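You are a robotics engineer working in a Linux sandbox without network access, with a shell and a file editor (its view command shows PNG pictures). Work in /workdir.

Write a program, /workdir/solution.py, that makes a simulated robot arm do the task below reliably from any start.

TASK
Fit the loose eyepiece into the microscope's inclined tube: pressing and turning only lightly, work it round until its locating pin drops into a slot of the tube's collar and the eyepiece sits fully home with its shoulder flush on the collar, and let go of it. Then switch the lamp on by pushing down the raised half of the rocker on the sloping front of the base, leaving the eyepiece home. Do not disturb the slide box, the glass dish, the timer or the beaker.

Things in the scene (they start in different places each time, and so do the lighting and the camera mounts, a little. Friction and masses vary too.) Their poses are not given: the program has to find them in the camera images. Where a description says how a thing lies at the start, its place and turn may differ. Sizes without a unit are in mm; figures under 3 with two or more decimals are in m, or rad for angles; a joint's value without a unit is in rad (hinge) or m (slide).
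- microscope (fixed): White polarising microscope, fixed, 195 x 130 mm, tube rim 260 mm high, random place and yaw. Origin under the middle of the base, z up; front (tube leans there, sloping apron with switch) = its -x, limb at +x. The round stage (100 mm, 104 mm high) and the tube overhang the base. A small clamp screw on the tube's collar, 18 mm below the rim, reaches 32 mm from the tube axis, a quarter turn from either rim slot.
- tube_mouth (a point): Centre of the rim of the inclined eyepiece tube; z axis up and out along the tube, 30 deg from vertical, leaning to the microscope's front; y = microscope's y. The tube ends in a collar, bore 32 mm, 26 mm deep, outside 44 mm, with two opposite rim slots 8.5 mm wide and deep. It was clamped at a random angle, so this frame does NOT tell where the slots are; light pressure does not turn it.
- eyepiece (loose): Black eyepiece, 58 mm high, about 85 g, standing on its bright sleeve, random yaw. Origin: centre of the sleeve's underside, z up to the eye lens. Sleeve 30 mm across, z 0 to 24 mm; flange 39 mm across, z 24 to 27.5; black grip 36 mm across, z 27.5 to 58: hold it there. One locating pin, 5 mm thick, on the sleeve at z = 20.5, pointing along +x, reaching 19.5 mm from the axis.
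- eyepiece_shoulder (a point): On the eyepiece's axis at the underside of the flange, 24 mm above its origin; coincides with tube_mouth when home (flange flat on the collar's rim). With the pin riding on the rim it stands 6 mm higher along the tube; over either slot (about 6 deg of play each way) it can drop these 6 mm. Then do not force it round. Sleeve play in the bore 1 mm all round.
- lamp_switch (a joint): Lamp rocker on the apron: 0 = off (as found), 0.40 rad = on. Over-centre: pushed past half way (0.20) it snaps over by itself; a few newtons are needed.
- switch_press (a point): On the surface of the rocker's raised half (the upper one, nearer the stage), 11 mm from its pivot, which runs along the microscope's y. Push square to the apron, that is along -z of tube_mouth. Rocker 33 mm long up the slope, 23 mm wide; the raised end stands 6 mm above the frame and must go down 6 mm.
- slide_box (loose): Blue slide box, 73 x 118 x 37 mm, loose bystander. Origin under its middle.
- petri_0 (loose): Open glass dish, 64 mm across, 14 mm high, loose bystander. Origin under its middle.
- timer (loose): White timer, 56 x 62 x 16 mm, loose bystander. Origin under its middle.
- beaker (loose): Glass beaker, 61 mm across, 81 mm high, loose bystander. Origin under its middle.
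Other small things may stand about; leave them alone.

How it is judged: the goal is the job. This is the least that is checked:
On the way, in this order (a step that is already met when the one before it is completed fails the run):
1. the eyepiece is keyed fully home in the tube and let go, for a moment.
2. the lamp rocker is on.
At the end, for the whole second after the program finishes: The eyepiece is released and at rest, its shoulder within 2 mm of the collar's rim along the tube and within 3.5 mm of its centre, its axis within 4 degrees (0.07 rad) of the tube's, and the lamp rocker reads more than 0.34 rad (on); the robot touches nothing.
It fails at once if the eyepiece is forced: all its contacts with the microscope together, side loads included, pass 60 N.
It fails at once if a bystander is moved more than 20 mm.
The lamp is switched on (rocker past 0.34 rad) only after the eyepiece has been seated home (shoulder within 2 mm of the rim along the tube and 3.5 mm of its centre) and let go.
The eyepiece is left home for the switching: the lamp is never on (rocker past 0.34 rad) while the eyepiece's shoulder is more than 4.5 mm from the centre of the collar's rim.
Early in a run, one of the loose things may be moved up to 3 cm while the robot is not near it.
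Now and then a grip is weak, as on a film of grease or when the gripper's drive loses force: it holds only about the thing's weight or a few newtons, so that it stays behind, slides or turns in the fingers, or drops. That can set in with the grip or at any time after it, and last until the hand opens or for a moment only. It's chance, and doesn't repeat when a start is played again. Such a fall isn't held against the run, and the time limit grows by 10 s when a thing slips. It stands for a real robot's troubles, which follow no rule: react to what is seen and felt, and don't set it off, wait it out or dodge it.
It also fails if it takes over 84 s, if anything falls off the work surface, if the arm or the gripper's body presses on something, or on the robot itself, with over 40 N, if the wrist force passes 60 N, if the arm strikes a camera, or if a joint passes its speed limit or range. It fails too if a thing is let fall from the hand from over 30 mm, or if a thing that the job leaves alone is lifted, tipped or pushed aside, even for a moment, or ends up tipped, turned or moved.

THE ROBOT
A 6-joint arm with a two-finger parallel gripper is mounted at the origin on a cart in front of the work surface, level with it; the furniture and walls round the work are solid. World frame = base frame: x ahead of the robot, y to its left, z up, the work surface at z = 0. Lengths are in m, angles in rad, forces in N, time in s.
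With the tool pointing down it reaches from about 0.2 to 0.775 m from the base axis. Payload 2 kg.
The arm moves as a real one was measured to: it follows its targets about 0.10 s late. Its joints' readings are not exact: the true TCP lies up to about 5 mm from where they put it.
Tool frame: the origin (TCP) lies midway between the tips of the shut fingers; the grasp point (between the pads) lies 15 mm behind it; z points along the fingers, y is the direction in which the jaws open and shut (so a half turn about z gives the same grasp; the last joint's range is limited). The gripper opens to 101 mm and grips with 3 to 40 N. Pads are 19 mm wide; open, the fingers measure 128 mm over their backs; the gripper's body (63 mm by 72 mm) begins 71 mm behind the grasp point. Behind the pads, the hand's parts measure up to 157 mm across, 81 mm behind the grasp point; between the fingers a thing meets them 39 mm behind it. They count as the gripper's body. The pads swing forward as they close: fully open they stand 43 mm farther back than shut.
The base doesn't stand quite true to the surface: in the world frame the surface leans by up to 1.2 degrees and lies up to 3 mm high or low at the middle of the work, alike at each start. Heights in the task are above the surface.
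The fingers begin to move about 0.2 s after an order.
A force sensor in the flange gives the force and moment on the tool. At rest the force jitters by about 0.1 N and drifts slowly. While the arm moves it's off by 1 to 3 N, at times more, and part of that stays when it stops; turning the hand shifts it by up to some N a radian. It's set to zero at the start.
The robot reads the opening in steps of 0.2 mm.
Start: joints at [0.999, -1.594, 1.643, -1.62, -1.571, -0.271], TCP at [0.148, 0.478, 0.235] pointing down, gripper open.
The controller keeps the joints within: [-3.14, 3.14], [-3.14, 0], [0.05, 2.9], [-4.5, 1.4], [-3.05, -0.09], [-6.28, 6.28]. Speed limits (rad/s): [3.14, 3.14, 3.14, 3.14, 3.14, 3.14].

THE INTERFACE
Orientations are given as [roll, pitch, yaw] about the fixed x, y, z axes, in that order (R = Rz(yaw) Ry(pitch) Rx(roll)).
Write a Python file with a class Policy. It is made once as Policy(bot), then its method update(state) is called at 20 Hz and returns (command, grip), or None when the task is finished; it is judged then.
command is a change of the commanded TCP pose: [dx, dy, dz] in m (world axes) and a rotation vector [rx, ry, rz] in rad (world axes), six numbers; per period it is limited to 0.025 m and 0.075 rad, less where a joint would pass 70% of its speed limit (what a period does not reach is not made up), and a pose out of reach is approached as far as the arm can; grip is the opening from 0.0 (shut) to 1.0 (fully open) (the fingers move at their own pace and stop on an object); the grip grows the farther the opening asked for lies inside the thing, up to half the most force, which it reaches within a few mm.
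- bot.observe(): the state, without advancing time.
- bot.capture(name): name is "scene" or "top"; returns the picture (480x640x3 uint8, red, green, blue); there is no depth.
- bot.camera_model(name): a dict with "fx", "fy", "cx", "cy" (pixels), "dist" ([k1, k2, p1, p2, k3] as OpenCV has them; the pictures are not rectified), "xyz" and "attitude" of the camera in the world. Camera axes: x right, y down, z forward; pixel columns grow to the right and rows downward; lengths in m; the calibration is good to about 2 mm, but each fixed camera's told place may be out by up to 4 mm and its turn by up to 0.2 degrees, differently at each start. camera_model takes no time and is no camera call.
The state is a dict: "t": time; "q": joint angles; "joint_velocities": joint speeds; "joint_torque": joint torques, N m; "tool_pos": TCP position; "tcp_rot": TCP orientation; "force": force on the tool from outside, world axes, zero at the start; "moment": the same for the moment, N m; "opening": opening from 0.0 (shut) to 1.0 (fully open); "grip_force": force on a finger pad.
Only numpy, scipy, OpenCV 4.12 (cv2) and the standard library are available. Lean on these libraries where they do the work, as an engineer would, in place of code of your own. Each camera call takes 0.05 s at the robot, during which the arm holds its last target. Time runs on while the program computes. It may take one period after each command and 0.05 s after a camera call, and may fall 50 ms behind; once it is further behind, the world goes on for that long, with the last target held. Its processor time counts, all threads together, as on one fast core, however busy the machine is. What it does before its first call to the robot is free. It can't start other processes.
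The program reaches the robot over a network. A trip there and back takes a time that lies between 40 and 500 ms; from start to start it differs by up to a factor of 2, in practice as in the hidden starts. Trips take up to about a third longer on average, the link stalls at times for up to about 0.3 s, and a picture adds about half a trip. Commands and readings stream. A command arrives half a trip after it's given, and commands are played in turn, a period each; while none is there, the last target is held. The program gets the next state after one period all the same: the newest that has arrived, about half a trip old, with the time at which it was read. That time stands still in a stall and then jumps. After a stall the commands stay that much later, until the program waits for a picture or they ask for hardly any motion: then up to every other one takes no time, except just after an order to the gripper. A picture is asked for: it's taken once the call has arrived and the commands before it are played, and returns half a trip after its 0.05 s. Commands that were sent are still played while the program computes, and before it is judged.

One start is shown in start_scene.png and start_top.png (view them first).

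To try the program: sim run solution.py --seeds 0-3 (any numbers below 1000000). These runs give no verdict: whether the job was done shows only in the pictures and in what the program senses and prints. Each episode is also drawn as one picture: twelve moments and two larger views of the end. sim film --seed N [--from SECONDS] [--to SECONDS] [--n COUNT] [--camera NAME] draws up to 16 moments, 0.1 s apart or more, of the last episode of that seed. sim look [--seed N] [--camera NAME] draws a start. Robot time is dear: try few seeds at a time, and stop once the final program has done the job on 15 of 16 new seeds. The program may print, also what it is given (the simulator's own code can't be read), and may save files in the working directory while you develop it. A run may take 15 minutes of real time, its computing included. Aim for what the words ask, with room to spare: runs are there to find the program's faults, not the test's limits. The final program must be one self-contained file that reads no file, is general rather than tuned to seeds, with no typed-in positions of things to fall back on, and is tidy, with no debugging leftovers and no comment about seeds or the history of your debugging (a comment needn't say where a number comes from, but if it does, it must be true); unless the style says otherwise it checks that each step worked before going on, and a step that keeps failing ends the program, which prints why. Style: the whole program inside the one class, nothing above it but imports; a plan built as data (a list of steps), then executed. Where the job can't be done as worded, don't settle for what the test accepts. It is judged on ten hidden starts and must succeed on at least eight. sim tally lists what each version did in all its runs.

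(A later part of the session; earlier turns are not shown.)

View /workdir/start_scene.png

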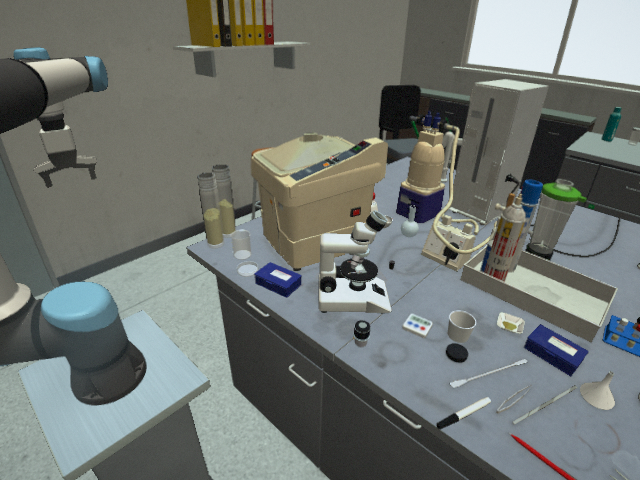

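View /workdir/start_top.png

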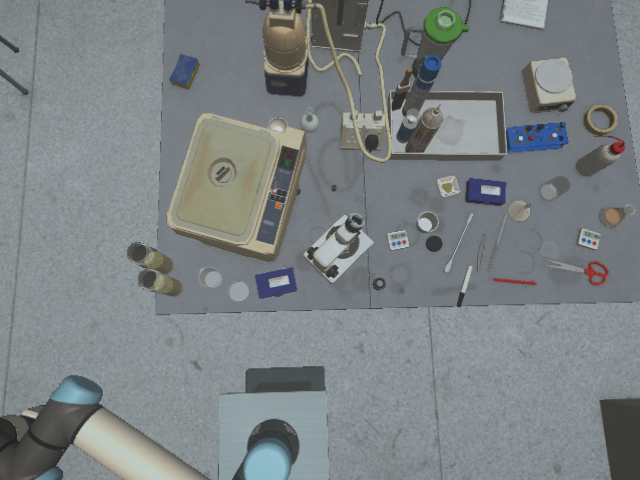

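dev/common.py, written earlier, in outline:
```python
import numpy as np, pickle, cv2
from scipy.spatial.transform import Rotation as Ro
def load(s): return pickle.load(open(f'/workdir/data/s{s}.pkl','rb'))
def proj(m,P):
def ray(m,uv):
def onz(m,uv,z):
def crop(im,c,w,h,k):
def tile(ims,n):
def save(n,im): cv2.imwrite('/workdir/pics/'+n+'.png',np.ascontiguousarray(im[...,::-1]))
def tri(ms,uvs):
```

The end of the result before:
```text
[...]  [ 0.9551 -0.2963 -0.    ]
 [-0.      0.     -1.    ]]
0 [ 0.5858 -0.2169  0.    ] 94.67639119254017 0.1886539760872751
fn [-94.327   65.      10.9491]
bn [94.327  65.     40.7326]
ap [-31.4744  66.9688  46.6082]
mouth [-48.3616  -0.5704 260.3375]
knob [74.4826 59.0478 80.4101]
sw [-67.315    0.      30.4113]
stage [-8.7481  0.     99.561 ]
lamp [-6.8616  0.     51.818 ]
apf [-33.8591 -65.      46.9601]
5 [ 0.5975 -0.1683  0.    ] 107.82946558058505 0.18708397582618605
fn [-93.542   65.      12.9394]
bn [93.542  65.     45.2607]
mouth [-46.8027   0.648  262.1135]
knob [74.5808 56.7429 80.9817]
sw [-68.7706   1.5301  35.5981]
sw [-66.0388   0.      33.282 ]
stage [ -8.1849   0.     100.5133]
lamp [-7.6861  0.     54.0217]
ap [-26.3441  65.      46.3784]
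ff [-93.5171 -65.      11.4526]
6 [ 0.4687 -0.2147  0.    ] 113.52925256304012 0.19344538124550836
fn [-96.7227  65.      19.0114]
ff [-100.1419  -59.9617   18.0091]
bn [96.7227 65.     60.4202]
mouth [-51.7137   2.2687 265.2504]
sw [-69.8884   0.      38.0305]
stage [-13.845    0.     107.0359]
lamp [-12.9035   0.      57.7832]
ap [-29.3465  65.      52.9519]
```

```bash
cd /workdir/dev; python3 - <<'E'
from common import *
def cropn(im,c,w,h,k):
    x,y=int(c[0]-w/2),int(c[1]-h/2); return cv2.resize(im[y:y+h,x:x+w],None,fx=k,fy=k,interpolation=cv2.INTER_NEAREST)
ims=[]
E={0:(337,145),1:(159,185),4:(253,218),9:(279,199)}
for c in('scene','top'):
  for s,p in E.items():
    d=load(s);uv=proj(d['top_m'],[.5,-.37,.06])-[100,65]+np.array(p)/2.4;P=onz(d['top_m'],uv,.045)[0];P[2]=.03
    ims.append(cropn(np.mean(d[c],0).astype(np.uint8),proj(d[c+'_m'],P),34,34,14))
for c in('scene','top'):
  for s,(x,y,a) in {0:(.5858,-.2169,94.7),5:(.5975,-.1683,107.8),6:(.4687,-.2147,113.5),11:(.55,-.21,93)}.items():
    d=load(s);a=np.radians(a);P=[x-.045*np.cos(a),y-.045*np.sin(a),.25]
    ims.append(cropn(np.mean(d[c],0).astype(np.uint8),proj(d[c+'_m'],P),34,34,14))
save('z',tile(ims,4))
E
```

View /workdir/pics/z.png

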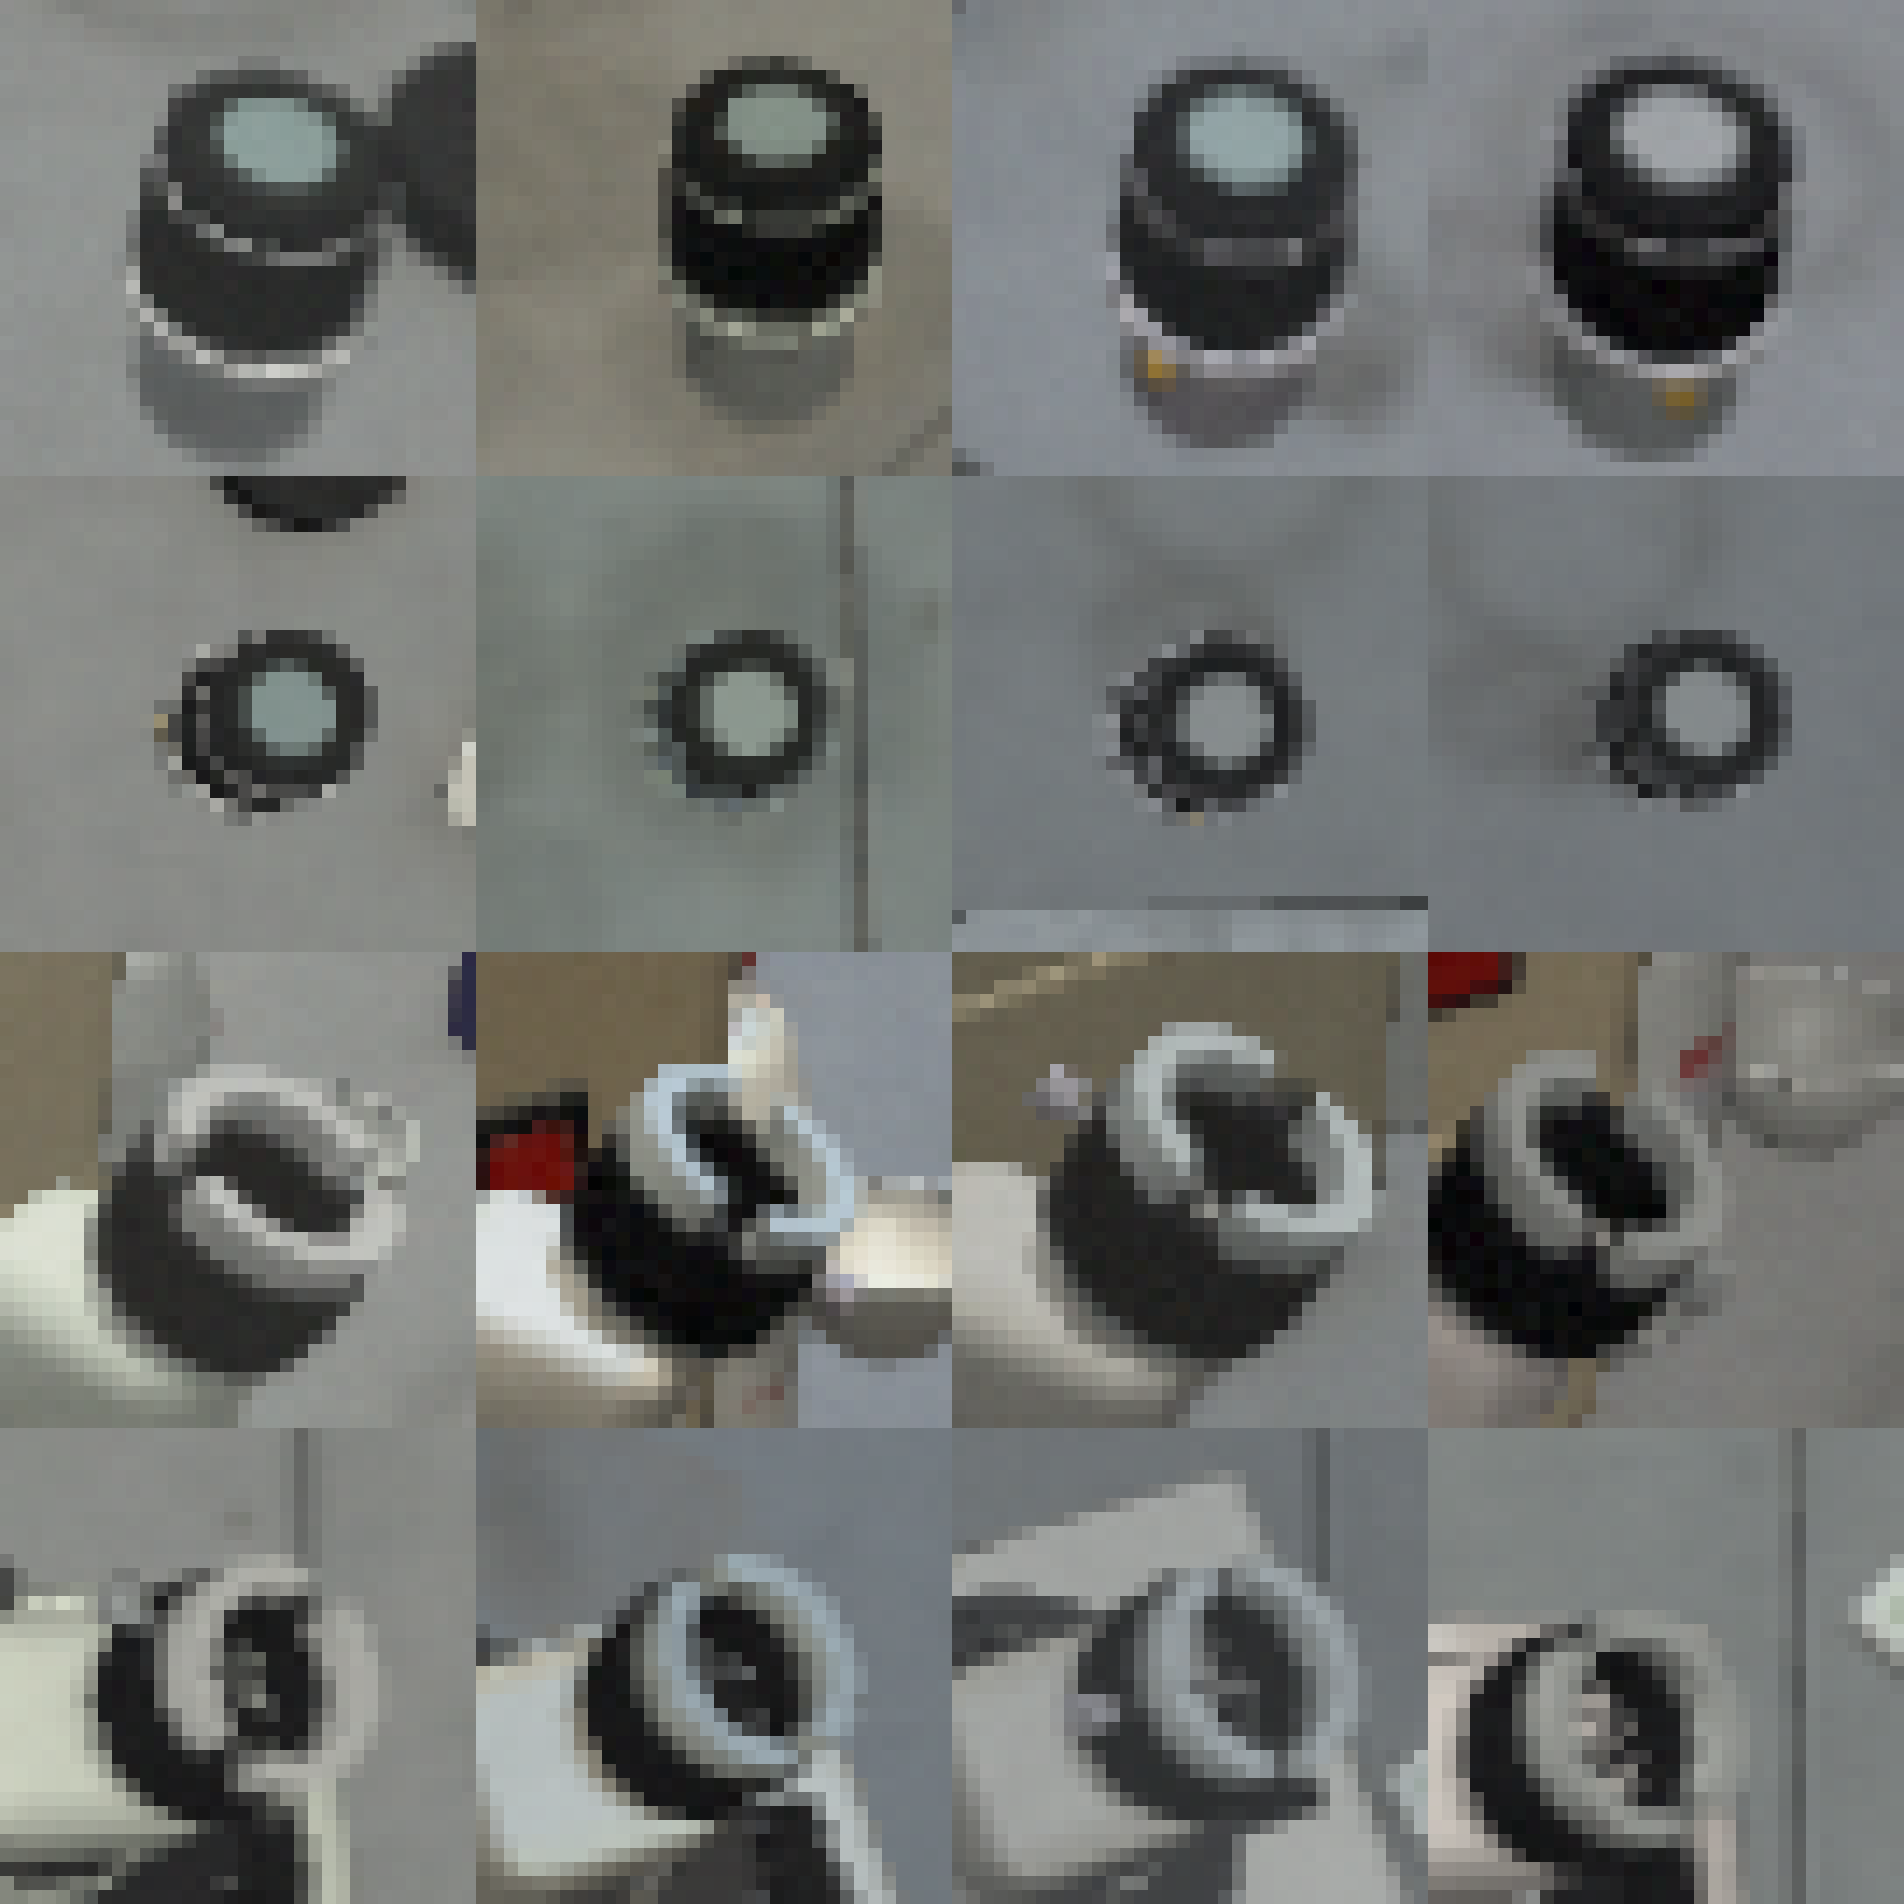

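```bash
cd /workdir/dev; cat > vis.py <<'E'
from common import *
from scipy.spatial import ConvexHull
from scipy.ndimage import map_coordinates, gaussian_filter1d
from scipy.optimize import least_squares
from itertools import product
AX=np.array([-.5,0,np.sqrt(.75)])
def cyl(c,ax,h0,h1,r,r1=None,n=24):
    ax=np.array(ax,float);u=np.cross(ax,[1,.3,0.2]);u/=np.linalg.norm(u);v=np.cross(ax,u)
    a=np.arange(n)*2*np.pi/n;ring=np.outer(np.cos(a),u)+np.outer(np.sin(a),v)
    return np.vstack([c+ax*h0+ring*r,c+ax*h1+ring*(r if r1 is None else r1)])
def prism(xz,hw): return np.array([(x,y,z) for x,z in xz for y in(-hw,hw)],float)
S0=dict(bw=65,bb=97.5,bt=46,ba=-33,bf=-97.5,bfz=10,sx=-10,sr=50,sz0=98,lx=-10,lr=20,lr1=18,lz=54,kx=73,kz=80,kr=19,k0=33,k1=50,
 mx=-50,c0=-28,c1=-8.5,cr=22,wx0=-53,wz0=35,wx1=-84,wz1=17,ww=13,wh=3,aw=27,ab=92,az0=160,az1=196,bc=3)
def parts(S):
    s=type('o',(),S);Z=[0,0,1];Y=[0,1,0];m=np.array([s.mx,0,260])
    return [
     (np.vstack([prism([(s.bb,6),(s.bb,s.bt-s.bc),(s.ba,s.bt-s.bc),(s.bf,s.bfz),(s.bf,6)],s.bw),prism([(s.bb-s.bc,s.bt),(s.ba,s.bt)],s.bw-s.bc)]),-1),
     (prism([(s.ab,s.az0),(s.ab,s.az1),(-30,s.az1),(-30,s.az0)],s.aw),-1),
     (prism([(55,46),(92,46),(92,165),(55,165)],24),0),
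     (prism([(50,46),(94,46),(94,108),(50,108)],32),0),
     (prism([(15,196),(-35,196),(-52,222),(-10,243),(12,222)],23),0),
     (cyl(np.array([s.sx,0,0]),Z,112,160,22),0),
     (cyl(np.array([s.sx,0,0]),Z,s.sz0,104,s.sr),1),
     (cyl(np.array([s.lx,0,0]),Z,46,s.lz,s.lr,s.lr1),1),
     (cyl(np.array([s.kx,0,s.kz]),Y,s.k0,s.k1,s.kr),1),
     (cyl(np.array([s.kx,0,s.kz]),Y,-s.k0,-s.k1,s.kr),1),
     (cyl(m,AX,s.c0,s.c1,s.cr),1),
     (cyl(m,AX,-8.4,0,22),0),
     (prism([(s.wx0,s.wz0),(s.wx1,s.wz1),(s.wx0-.5*s.wh,s.wz0+.866*s.wh),(s.wx1-1,s.wz1+1.7)],s.ww),1)]
def outline(m,ps,R,t,step=1.):
    eye=(m['xyz']-t)@R*1000;off=0;out=[]
    eq=[ConvexHull(v).equations for v,_ in ps]
    for k,(v,sg) in enumerate(ps):
        if sg:
            uv=proj(m,v@R.T/1000+t);h=cv2.convexHull(uv.astype(np.float32),returnPoints=False)[:,0];h2=np.roll(h,-1)
            e=uv[h2]-uv[h];L=np.linalg.norm(e,axis=1);cum=np.r_[0,np.cumsum(L)];d=np.arange(.01,cum[-1],step);i=np.searchsorted(cum,d)-1
            f=(d-cum[i])/L[i];n=np.c_[e[i,1],-e[i,0]]/L[i,None];P=v[h[i]]*(1-f[:,None])+v[h2[i]]*f[:,None]
            ok=np.ones(len(P),bool);D=eye-P;D/=np.linalg.norm(D,axis=1,keepdims=True)
            for j,E in enumerate(eq):
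                if j==k:continue
                a=D@E[:,:3].T;b=-(P@E[:,:3].T+E[:,3]);tt=b/np.where(abs(a)<1e-9,1e-9,a)
                ok&=~(np.maximum(np.where(a<0,tt,-1e9).max(1),6)<np.where(a>=0,tt,1e9).min(1))
            out.append(np.c_[h[i]+off,h2[i]+off,f,n*sg,np.full(len(f),k)][ok])
        off+=len(v)
    return np.vstack(out)
def pts(ps,o):
    V=np.vstack([v for v,_ in ps]);return V[o[:,0].astype(int)]*(1-o[:,2:3])+V[o[:,1].astype(int)]*o[:,2:3]
def edges(g,uv,n,R):
    s=np.arange(-R-1.5,R+1.51,.25);q=uv[:,None]+n[:,None]*s[:,None]
    pr=map_coordinates(g,[q[...,1],q[...,0]],order=1);d=gaussian_filter1d(pr,2,axis=1,order=1)*4
    i=6+np.argmax((d*np.exp(-.5*(s/R)**2))[:,6:-6],1);r=np.arange(len(i))
    for _ in range(3): i=np.clip(i+np.argmax(np.c_[d[r,i-1],d[r,i],d[r,i+1]],1)-1,1,len(s)-2)
    a,b,c=d[r,i-1],d[r,i],d[r,i+1];off=s[i]+.25*np.clip(.5*(a-c)/np.minimum(a-2*b+c,-1e-6),-1,1)
    w=np.clip((b-4)/16,0,1)*(abs(off)<R)
    return uv+n*off[:,None],w
def grey(ims): return np.mean(ims,axis=(0,3)).astype(np.float32)
def pose(p): return Ro.from_euler('zyx',p[[3,4,5]]).as_matrix(),p[:3]
def coarse(ms,gs,marks,yaws):
    xs=np.arange(.2,.9,.004);ys=np.arange(-.8,.5,.004);X,Y=np.meshgrid(xs,ys,indexing='ij');lay={}
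    for c in(0,1):
        g=np.log(cv2.GaussianBlur(gs[c],(0,0),1)+30)
        for z in {k[2] for k in marks}:
            uv=proj(ms[c],np.dstack([X,Y,0*X+z/1000])).astype(np.float32);lay[c,z]=cv2.remap(g,uv,None,cv2.INTER_LINEAR,borderMode=cv2.BORDER_REPLICATE)
    best=(-1e9,)
    for a in yaws:
        sm={1:[],-1:[]}
        for x,y,z,sg,cs in marks:
            dx,dy=int(round((x*np.cos(a)-y*np.sin(a))/4)),int(round((x*np.sin(a)+y*np.cos(a))/4))
            for c in cs: sm[sg].append(lay[c,z][30+dx:len(xs)-30+dx,30+dy:len(ys)-30+dy])
        sc=np.mean(sm[1],0)-np.mean(sm[-1],0)-.5*(np.std(sm[1],0)+np.std(sm[-1],0));i,j=np.unravel_index(sc.argmax(),sc.shape)
        best=max(best,(sc[i,j],xs[30+i],ys[30+j],a))
    return best
MK=[(-68,0,28,-1,(0,)),(-76,0,24,-1,(0,)),(-48,0,104,-1,(0,)),(-35,28,104,-1,(0,)),(-10,40,104,-1,(0,1)),(-35,-28,104,-1,(0,)),(73,42,80,-1,(0,1)),(-38,0,240,-1,(0,)),(-50,0,260,-1,(1,)),
(-80,45,24,1,(0,1)),(-80,-45,24,1,(0,)),(-50,50,35,1,(0,1)),(-10,55,46,1,(0,)),(30,55,46,1,(0,1)),(70,0,196,1,(0,1)),(35,0,196,1,(0,1))]
def fit(ms,gs,p,ps,Rs=(4,3,2,1.5)):
    for R_ in Rs:
        R,t=pose(p);obs=[]
        for c in(0,1):
            o=outline(ms[c],ps,R,t);P=pts(ps,o)/1000;uv=proj(ms[c],P@R.T+t)+(p[6:8] if c else 0);e,w=edges(gs[c],uv,o[:,3:5],R_);obs.append((o,P,e,w))
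        def res(p):
            R,t=pose(p);return np.concatenate([w*((proj(ms[c],P@R.T+t)+(p[6:8] if c else 0)-e)*o[:,3:5]).sum(1) for c,(o,P,e,w) in enumerate(obs)]+[p[6:8]*.15,p[4:6]*20,p[2:3]*30])
        p=least_squares(res,p,loss='cauchy',f_scale=R_/4,x_scale=[.001]*3+[.01]*3+[.5]*2,max_nfev=10).x
    return p,obs
def draw(d,p,obs,ps,k=6):
    R,t=pose(p);o_=[]
    for c,n in enumerate(('scene','top')):
        m=d[n+'_m'];cen=proj(m,t+[0,0,.115]);im=crop(d[n][0],cen,105,125,k);o,P,e,w=obs[c]
        uv=proj(m,pts(ps,o)@R.T/1000+t)+(p[6:8] if c else 0)
        for q,ww,ee in zip((uv-cen+[52.5,62.5])*k,w,(e-cen+[52.5,62.5])*k):
            cv2.circle(im,tuple(np.round(q).astype(int)),1,(255,0,0),-1)
            if ww>.3:cv2.circle(im,tuple(np.round(ee).astype(int)),1,(0,255,0),-1)
        o_.append(im)
    return o_
E
cat > ba.py <<'E'
from vis import *
import time
np.set_printoptions(precision=4,suppress=True,linewidth=150)
D=[load(s) for s in range(16)];M=[[d['scene_m'],d['top_m']] for d in D];G=[[grey(d['scene']),grey(d['top'])] for d in D]
S=dict(S0);Pz=[]
for s in range(16):
    t=time.time();b=coarse(M[s],G[s],MK,np.radians(np.arange(0,360,5)));t1=time.time()
    p,obs=fit(M[s],G[s],np.array([b[1],b[2],0,b[3],0,0,0,0]),parts(S));Pz.append(p);print(s,np.array(b),p,t1-t,time.time()-t1)
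keys=[k for k in S if k not in('bw',)]
for it in range(4):
    O=[]
    for s in range(16):
        Pz[s],obs=fit(M[s],G[s],Pz[s],parts(S),(2.5 if it<2 else 1.5,));O.append(obs)
    def res(x):
        S_=dict(S);S_.update(zip(keys,x[:len(keys)]));ps=parts(S_);r=[]
        for s in range(16):
            p=x[len(keys)+8*s:][:8];R,t=pose(p)
            for c,(o,P,e,w) in enumerate(O[s]): r.append(w*((proj(M[s][c],pts(ps,o)@R.T/1000+t)+(p[6:8] if c else 0)-e)*o[:,3:5]).sum(1))
            r+=[p[6:8]*.15,p[4:6]*20,p[2:3]*30]
        r.append(.3*(x[:len(keys)]-[S0[k] for k in keys]));return np.concatenate(r)
    x=least_squares(res,np.r_[[S[k] for k in keys],np.ravel(Pz)],loss='cauchy',f_scale=.4,x_scale=[1]*len(keys)+([.001]*3+[.01]*3+[.5]*2)*16,max_nfev=8).x
    S.update(zip(keys,x));Pz=list(x[len(keys):].reshape(16,8));print({k:round(float(v),1) for k,v in S.items()})
print(np.array(Pz));print(np.mean(Pz,0),np.std(Pz,0))
pickle.dump((S,Pz),open('ba.pkl','wb'))
ims=[]
for s in(0,1,6):
    p,obs=fit(M[s],G[s],Pz[s],parts(S),(1.5,));ims.append(draw(D[s],p,obs,parts(S)))
save('z',tile([i[0] for i in ims]+[i[1] for i in ims],3))
E
time python3 ba.py
```

View /workdir/pics/z.png

```text
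0 [ 1.0037  0.584  -0.22    1.5708] [ 0.6036 -0.2024 -0.0128  1.6465 -0.0173  0.0097  4.8137  3.8398] 0.26964354515075684 0.2515745162963867
1 [ 1.3038  0.58   -0.148   2.4435] [ 0.6055 -0.1335 -0.0165  2.3974 -0.0247  0.015   4.2503  7.6833] 0.2673666477203369 0.1835782527923584
2 [ 1.1166  0.552  -0.204   1.6581] [ 0.5772 -0.191  -0.0192  1.712  -0.022   0.0136  7.2475  4.0413] 0.23810720443725586 0.16119050979614258
3 [ 1.1708  0.544  -0.22    2.0944] [ 0.5637 -0.2033 -0.0153  2.1077 -0.0216  0.0102  6.1322  5.1862] 0.23436498641967773 0.17037057876586914
4 [ 0.941   0.608  -0.188   1.6581] [ 0.6305 -0.1783 -0.0185  1.6925 -0.021   0.0026  4.9034  5.7636] 0.26207804679870605 0.17929315567016602
5 [ 1.179   0.6    -0.168   1.8326] [ 0.6202 -0.1513 -0.0148  1.8595 -0.0212  0.0065  5.0871  4.4958] 0.2705423831939697 0.17922568321228027
6 [ 0.9082  0.476  -0.216   1.9199] [ 0.4887 -0.2027 -0.0093  1.9565 -0.017   0.0112  5.1727  5.2528] 0.24136137962341309 0.16640710830688477
7 [ 1.0095  0.584  -0.156   1.8326] [ 0.6087 -0.1426 -0.0166  1.8106 -0.0223  0.0076  5.9462  6.3078] 0.2524073123931885 0.16144585609436035
8 [ 0.981   0.568  -0.148   2.3562] [ 0.5864 -0.1379 -0.0124  2.2596 -0.0185  0.0078  4.3576  5.9278] 0.2553563117980957 0.20761442184448242
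9 [ 1.1646  0.608  -0.212   2.3562] [ 0.6281 -0.1967 -0.0128  2.2487 -0.0229  0.0049  5.4494  3.1163] 0.2720942497253418 0.18033313751220703
10 [ 0.9897  0.612  -0.22    1.8326] [ 0.6333 -0.2073 -0.011   1.7527 -0.0252  0.0077  4.3333  5.2548] 0.26462316513061523 0.16780543327331543
11 [ 1.1108  0.532  -0.2     1.6581] [ 0.5618 -0.1784 -0.0189  1.6694 -0.0201  0.0099  6.4047  6.7332] 0.24489307403564453 0.19913172721862793
12 [ 1.0773  0.536  -0.204   1.8326] [ 0.5593 -0.1912 -0.0187  1.778  -0.0283  0.0062  3.9006  5.2323] 0.25443410873413086 0.16988730430603027
13 [ 1.1113  0.608  -0.164   1.8326] [ 0.6268 -0.1474 -0.0139  1.8413 -0.0184  0.0043  4.5845  3.0317] 0.23687052726745605 0.18030595779418945
14 [ 0.9296  0.6    -0.2     2.4435] [ 0.6228 -0.1851 -0.0156  2.3788 -0.0216  0.0135  5.4765  7.0119] 0.24755001068115234 0.17536282539367676
15 [ 1.0508  0.584  -0.172   1.6581] [ 0.6094 -0.1538 -0.0167  1.6729 -0.0221  0.0071  3.7442  4.343 ] 0.279649019241333 0.19244122505187988
{'bw': 65.0, 'bb': 94.2, 'bt': 46.6, 'ba': -36.9, 'bf': -97.3, 'bfz': 9.6, 'sx': -10.8, 'sr': 51.4, 'sz0': 98.3, 'lx': -9.3, 'lr': 25.9, 'lr1': 21.5, 'lz': 53.9, 'kx': 72.9, 'kz': 80.0, 'kr': 21.3, 'k0': 32.6, 'k1': 49.7, 'mx': -51.1, 'c0': -23.3, 'c1': -7.4, 'cr': 22.9, 'wx0': -52.0, 'wz0': 38.7, 'wx1': -87.1, 'wz1': 17.0, 'ww': 14.5, 'wh': 5.4, 'aw': 24.3, 'ab': 90.9, 'az0': 158.3, 'az1': 200.0, 'bc': 2.7}
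{'bw': 65.0, 'bb': 93.6, 'bt': 45.6, 'ba': -43.3, 'bf': -100.4, 'bfz': 9.3, 'sx': -12.7, 'sr': 51.9, 'sz0': 97.9, 'lx': -11.8, 'lr': 25.2, 'lr1': 21.0, 'lz': 54.3, 'kx': 72.9, 'kz': 80.3, 'kr': 22.0, 'k0': 32.9, 'k1': 49.1, 'mx': -50.2, 'c0': -18.3, 'c1': 2.8, 'cr': 23.2, 'wx0': -54.4, 'wz0': 38.8, 'wx1': -90.1, 'wz1': 16.7, 'ww': 14.7, 'wh': 4.5, 'aw': 23.9, 'ab': 91.0, 'az0': 159.2, 'az1': 203.2, 'bc': 2.8}
{'bw': 65.0, 'bb': 93.7, 'bt': 45.5, 'ba': -46.2, 'bf': -100.4, 'bfz': 8.9, 'sx': -12.8, 'sr': 51.8, 'sz0': 97.3, 'lx': -11.7, 'lr': 25.3, 'lr1': 21.1, 'lz': 54.3, 'kx': 73.1, 'kz': 80.1, 'kr': 22.1, 'k0': 32.7, 'k1': 48.8, 'mx': -50.2, 'c0': -18.0, 'c1': 0.1, 'cr': 23.3, 'wx0': -54.3, 'wz0': 38.8, 'wx1': -90.0, 'wz1': 16.6, 'ww': 14.8, 'wh': 4.1, 'aw': 23.6, 'ab': 90.3, 'az0': 159.1, 'az1': 203.6, 'bc': 4.5}
{'bw': 65.0, 'bb': 93.4, 'bt': 30.3, 'ba': -63.5, 'bf': -100.2, 'bfz': 8.8, 'sx': -12.8, 'sr': 51.8, 'sz0': 97.0, 'lx': -11.6, 'lr': 25.3, 'lr1': 21.2, 'lz': 54.3, 'kx': 73.1, 'kz': 80.1, 'kr': 22.1, 'k0': 32.6, 'k1': 48.6, 'mx': -50.3, 'c0': -18.3, 'c1': -0.7, 'cr': 23.3, 'wx0': -54.3, 'wz0': 38.9, 'wx1': -89.8, 'wz1': 16.5, 'ww': 14.9, 'wh': 3.7, 'aw': 23.6, 'ab': 90.1, 'az0': 159.0, 'az1': 203.4, 'bc': -0.2}
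[[ 0.6151 -0.1936 -0.0243  1.6528 -0.0306  0.0096  7.1548  7.0726]
 [ 0.6151 -0.1227 -0.0282  2.4001 -0.0356  0.0184  7.27   10.337 ]
 [ 0.5852 -0.1836 -0.0285  1.7177 -0.033   0.0138  8.9677  6.2095]
 [ 0.5736 -0.1938 -0.0273  2.1061 -0.0333  0.008   8.8963  7.8975]
 [ 0.6383 -0.1706 -0.0271  1.7015 -0.0333  0.0057  6.5055  7.9549]
 [ 0.6302 -0.1416 -0.0252  1.8653 -0.0355  0.0099  7.5654  7.3092]
 [ 0.498  -0.1935 -0.0214  1.9452 -0.0298  0.0082  7.6361  7.6536]
 [ 0.6166 -0.1341 -0.0252  1.822  -0.0365  0.0107  7.7565  8.6359]
 [ 0.5971 -0.127  -0.0246  2.2681 -0.0354  0.0143  7.4307  8.7967]
 [ 0.6379 -0.187  -0.0241  2.2593 -0.0343  0.0144  7.5751  6.1268]
 [ 0.645  -0.1979 -0.0224  1.757  -0.0368  0.0085  6.8838  8.4755]
 [ 0.5708 -0.1706 -0.0291  1.6694 -0.0301  0.0097  7.9216  8.7579]
 [ 0.5669 -0.183  -0.0285  1.7821 -0.0326  0.0046  5.7605  7.293 ]
 [ 0.6367 -0.1377 -0.024   1.8485 -0.0359  0.0094  6.9078  5.8596]
 [ 0.6319 -0.1759 -0.0265  2.3841 -0.0349  0.0158  8.2158  9.357 ]
 [ 0.6211 -0.1436 -0.0282  1.6702 -0.0318  0.0062  6.3563  7.4445]]
[ 0.605  -0.166  -0.0259  1.9281 -0.0337  0.0105  7.4252  7.8238] [0.0373 0.026  0.0023 0.258  0.0022 0.0038 0.8303 1.1784]

real	0m41.882s
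user	1m6.600s
sys	0m2.140s
```

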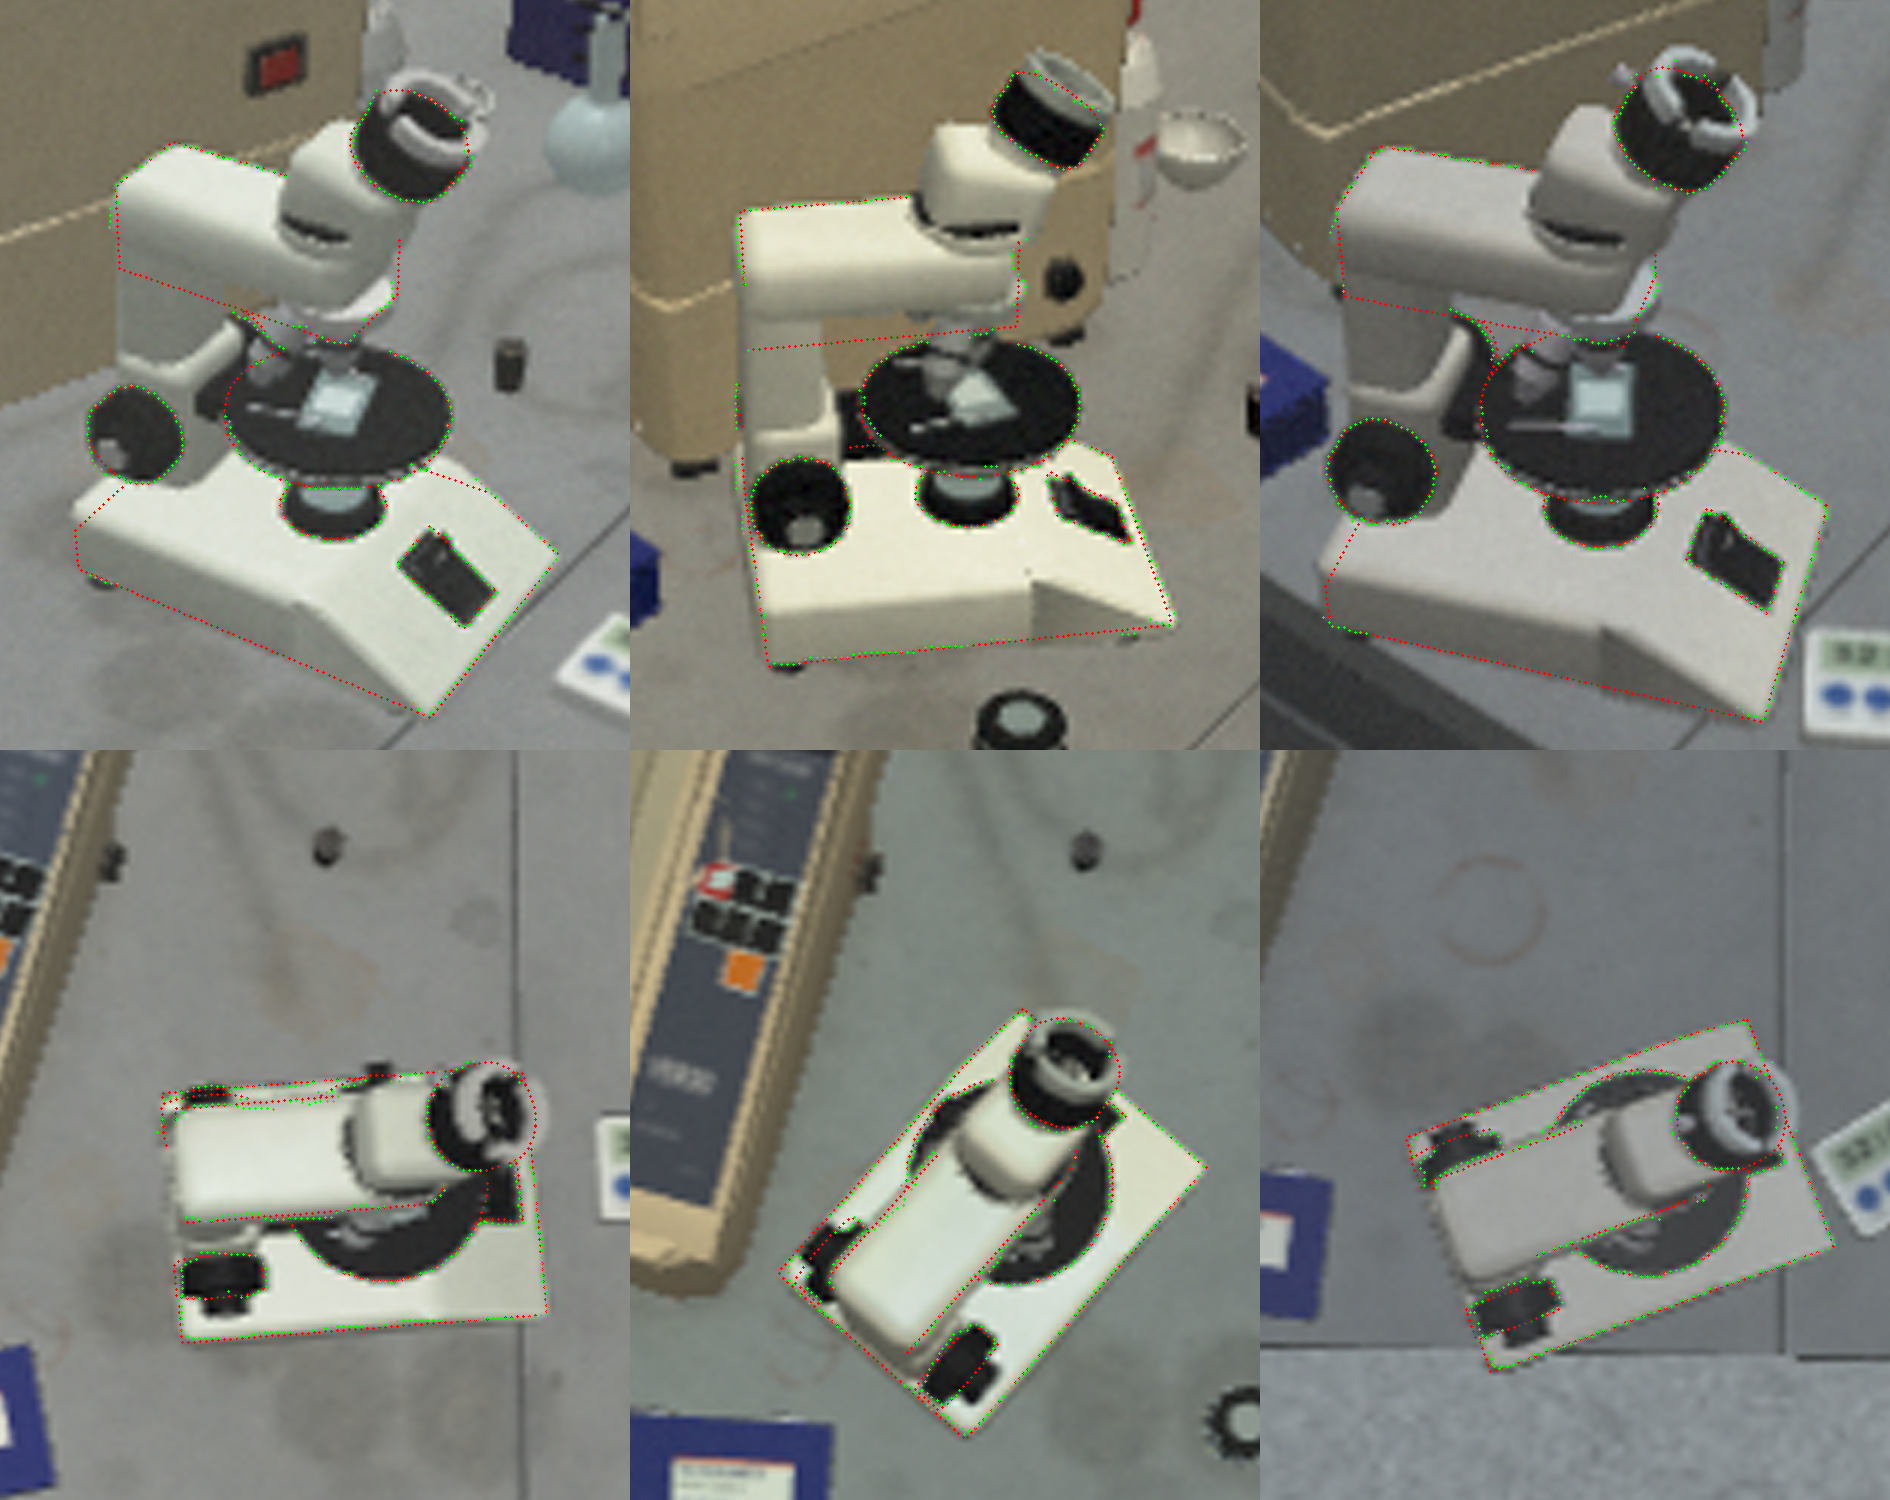

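```bash
cd /workdir/dev; python3 - <<'E'
import re
t=open('vis.py').read()
a=t.index('S0=dict');b=t.index('def outline')
t=t[:a]+'''S0=dict(bw=62,bw2=63,bb=92,bt=46,ba=-33,bf=-97.5,bfz=10,sx=-10,sr=50,sz0=98,sz1=104,lx=-10,lr=24,lr1=20,lz=54,kx=72,kz=80,kr=21,k0=33,k1=49,
 mx=-50,c0=-27,c1=-8.5,cr=22,wx0=-52,wz0=36,wx1=-86,wz1=17,ww=14,wh=3,aw=23,ab=88,az1=199,ri=16,ro=22,rf=16)
def parts(S):
    s=type('o',(),S);Z=[0,0,1];Y=[0,1,0];m=np.array([s.mx,0,260])
    return [
     (np.vstack([prism([(s.bb,s.bt),(s.ba,s.bt)],s.bw),prism([(s.bf,s.bfz)],s.bw2),prism([(s.bb,6),(s.ba,6),(s.bf,6)],s.bw-1)]),-1),
     (prism([(s.ab,s.az1),(-10,s.az1),(-25,172),(s.ab-1,172)],s.aw),-1),
     (prism([(52,46),(92,46),(92,175),(52,175)],22),0),
     (prism([(40,46),(92,46),(92,108),(40,108)],32),0),
     (prism([(20,190),(-35,190),(-50,218),(-10,241),(18,222)],24),0),
     (cyl(np.array([s.sx+5,0,0]),Z,108,185,25),0),
     (cyl(np.array([s.sx,0,0]),Z,s.sz0,s.sz1,s.sr),1),
     (cyl(np.array([s.lx,0,0]),Z,46,s.lz,s.lr,s.lr1),1),
     (cyl(np.array([s.kx,0,s.kz]),Y,s.k0,s.k1,s.kr),1),
     (cyl(np.array([s.kx,0,s.kz]),Y,-s.k0,-s.k1,s.kr),1),
     (cyl(m,AX,s.c0,s.c1,s.cr),1),
     (cyl(m,AX,-8,0,23.5),0),
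     (prism([(s.wx0,s.wz0),(s.wx1,s.wz1),(s.wx0-.5*s.wh,s.wz0+.866*s.wh),(s.wx1-1,s.wz1+1.7)],s.ww),1),
     (cyl(m,AX,s.c1,0,s.ro)[:24],(1,-1,.3)),(cyl(m,AX,0,0,s.ri)[:24],(1,1,.65)),(cyl(m,AX,s.c1,0,s.rf)[:24],(-1,1,.65))]
'''+t[b:]
t=t.replace("eq=[ConvexHull(v).equations for v,_ in ps]","eq=[ConvexHull(v).equations for v,g in ps if not isinstance(g,tuple)]")
t=t.replace("        if sg:\n","        if sg:\n            arc=None\n            if isinstance(sg,tuple): arc=sg;sg=arc[1]\n")
t=t.replace("            for j,E in enumerate(eq):\n                if j==k:continue","""            if arc:
                rad=P-v.mean(0);ax=np.cross(v[1]-v[0],v[2]-v[1]);ax/=np.linalg.norm(ax);side=D[0]-ax*(ax@D[0])
                ok&=arc[0]*(rad@side)/np.linalg.norm(rad,axis=1)/np.linalg.norm(side)>arc[2]
            elif sg<0: ok&=(h[i]<len(v)//2)&(h2[i]<len(v)//2)
            for j,E in enumerate(eq):
                if j==k or arc:continue""")
t=t.replace(".max(1),6)<",".max(1),1.)<")
t=t.replace("p[6:8]*.15,p[4:6]*20,p[2:3]*30","p[6:8]*.3,p[4:6]*10,p[2:3]*60")
open('vis.py','w').write(t)
t=open('ba.py').read()
t=t.replace("not in('bw',)","not in('sz1',)").replace("p[6:8]*.15,p[4:6]*20,p[2:3]*30","p[6:8]*.3,p[4:6]*10,p[2:3]*60")
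t=t.replace("r.append(.3*","r+=[np.repeat(x[len(keys):].reshape(16,8)[:,6:].mean(0)*.5,100)];r.append(.1*")
t=t.replace("O.append(obs)","O.append(obs)")
t=t.replace("Pz[s],obs=fit(M[s],G[s],Pz[s],parts(S),(2.5 if it<2 else 1.5,))","_,obs=fit(M[s],G[s],Pz[s],parts(S),(2.5 if it<2 else 1.5,))")
open('ba.py','w').write(t)
E
time python3 ba.py | tail -22
```

View /workdir/pics/z.png

```text
15 [ 1.0508  0.584  -0.172   1.6581] [ 0.5936 -0.1636 -0.0058  1.6979 -0.0032  0.0051  0.3594  1.6349] 0.24839329719543457 0.1597747802734375
{'bw': 62.6, 'bw2': 63.7, 'bb': 91.7, 'bt': 46.4, 'ba': -41.6, 'bf': -96.5, 'bfz': 13.0, 'sx': -10.9, 'sr': 50.3, 'sz0': 99.6, 'sz1': 104.0, 'lx': -10.2, 'lr': 23.4, 'lr1': 22.0, 'lz': 54.0, 'kx': 71.6, 'kz': 79.3, 'kr': 21.1, 'k0': 30.6, 'k1': 46.0, 'mx': -52.4, 'c0': -29.4, 'c1': -8.5, 'cr': 22.3, 'wx0': -51.1, 'wz0': 40.7, 'wx1': -85.9, 'wz1': 19.8, 'ww': 14.3, 'wh': 5.2, 'aw': 25.4, 'ab': 90.5, 'az1': 195.8, 'ri': 14.8, 'ro': 21.0, 'rf': 17.0}
{'bw': 62.9, 'bw2': 63.2, 'bb': 92.6, 'bt': 45.3, 'ba': -43.5, 'bf': -96.1, 'bfz': 13.7, 'sx': -10.9, 'sr': 50.1, 'sz0': 99.6, 'sz1': 104.0, 'lx': -10.2, 'lr': 23.0, 'lr1': 22.3, 'lz': 53.0, 'kx': 71.3, 'kz': 79.9, 'kr': 21.3, 'k0': 32.1, 'k1': 45.5, 'mx': -52.9, 'c0': -30.1, 'c1': -9.3, 'cr': 22.3, 'wx0': -51.0, 'wz0': 41.1, 'wx1': -85.6, 'wz1': 20.4, 'ww': 14.3, 'wh': 4.4, 'aw': 25.9, 'ab': 90.2, 'az1': 195.4, 'ri': 15.4, 'ro': 20.8, 'rf': 17.1}
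{'bw': 62.9, 'bw2': 63.4, 'bb': 92.2, 'bt': 45.8, 'ba': -42.8, 'bf': -96.0, 'bfz': 13.7, 'sx': -10.8, 'sr': 50.2, 'sz0': 100.1, 'sz1': 104.0, 'lx': -10.2, 'lr': 22.9, 'lr1': 22.6, 'lz': 52.3, 'kx': 71.5, 'kz': 79.6, 'kr': 21.1, 'k0': 30.7, 'k1': 45.5, 'mx': -52.8, 'c0': -30.1, 'c1': -9.2, 'cr': 22.3, 'wx0': -50.9, 'wz0': 41.2, 'wx1': -85.5, 'wz1': 20.5, 'ww': 14.3, 'wh': 4.5, 'aw': 25.5, 'ab': 90.3, 'az1': 195.5, 'ri': 15.6, 'ro': 21.0, 'rf': 16.9}
{'bw': 62.9, 'bw2': 63.3, 'bb': 92.4, 'bt': 45.7, 'ba': -42.9, 'bf': -96.1, 'bfz': 13.7, 'sx': -10.9, 'sr': 50.2, 'sz0': 100.4, 'sz1': 104.0, 'lx': -10.2, 'lr': 22.8, 'lr1': 22.6, 'lz': 52.0, 'kx': 71.3, 'kz': 80.0, 'kr': 21.3, 'k0': 30.3, 'k1': 45.5, 'mx': -52.7, 'c0': -30.0, 'c1': -9.2, 'cr': 22.3, 'wx0': -50.9, 'wz0': 41.2, 'wx1': -85.6, 'wz1': 20.6, 'ww': 14.3, 'wh': 4.3, 'aw': 25.5, 'ab': 90.3, 'az1': 195.6, 'ri': 15.4, 'ro': 20.9, 'rf': 17.0}
[[ 0.5815 -0.2171  0.0015  1.6582  0.003  -0.0046 -0.4636 -0.8662]
 [ 0.5816 -0.1504 -0.0001  2.4096 -0.0108  0.0002 -1.3449  1.8809]
 [ 0.5526 -0.208  -0.0016  1.7243 -0.0023 -0.0005  1.203  -1.2679]
 [ 0.5436 -0.2159 -0.001   2.1176 -0.0063 -0.0039  1.8147  0.3157]
 [ 0.604  -0.1942  0.0001  1.7126 -0.0002 -0.0068 -1.1058  0.2833]
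 [ 0.5975 -0.1652  0.0003  1.8776 -0.0038 -0.0039  0.5662  0.0591]
 [ 0.4723 -0.2147  0.0044  1.951  -0.0068 -0.0028  1.1659  0.6153]
 [ 0.5821 -0.1603  0.0012  1.8322 -0.0044 -0.005  -0.3256  0.2058]
 [ 0.5647 -0.1523  0.0022  2.2814 -0.0073 -0.0023 -0.2659  0.9331]
 [ 0.6043 -0.2094  0.0022  2.2718 -0.0071  0.0001  0.5766 -1.9717]
 [ 0.6112 -0.2188  0.0024  1.77   -0.003  -0.0029  0.2016  0.9683]
 [ 0.5381 -0.1949 -0.0015  1.6731  0.0009 -0.0059  0.3809  0.7434]
 [ 0.5369 -0.2057 -0.0017  1.7913 -0.0054 -0.0057 -1.063  -0.1493]
 [ 0.6039 -0.1621  0.0012  1.8581 -0.0029 -0.0046 -0.357  -1.6499]
 [ 0.5967 -0.2013  0.0015  2.3962 -0.0077 -0.001  -0.1602  0.8702]
 [ 0.5868 -0.168  -0.0024  1.683   0.0004 -0.006  -0.9558 -0.295 ]]
[ 0.5724 -0.1899  0.0005  1.938  -0.004  -0.0035 -0.0083  0.0422] [0.0353 0.0246 0.0018 0.2592 0.0036 0.0022 0.8859 1.0096]

real	0m32.157s
user	0m51.752s
sys	0m1.332s
```

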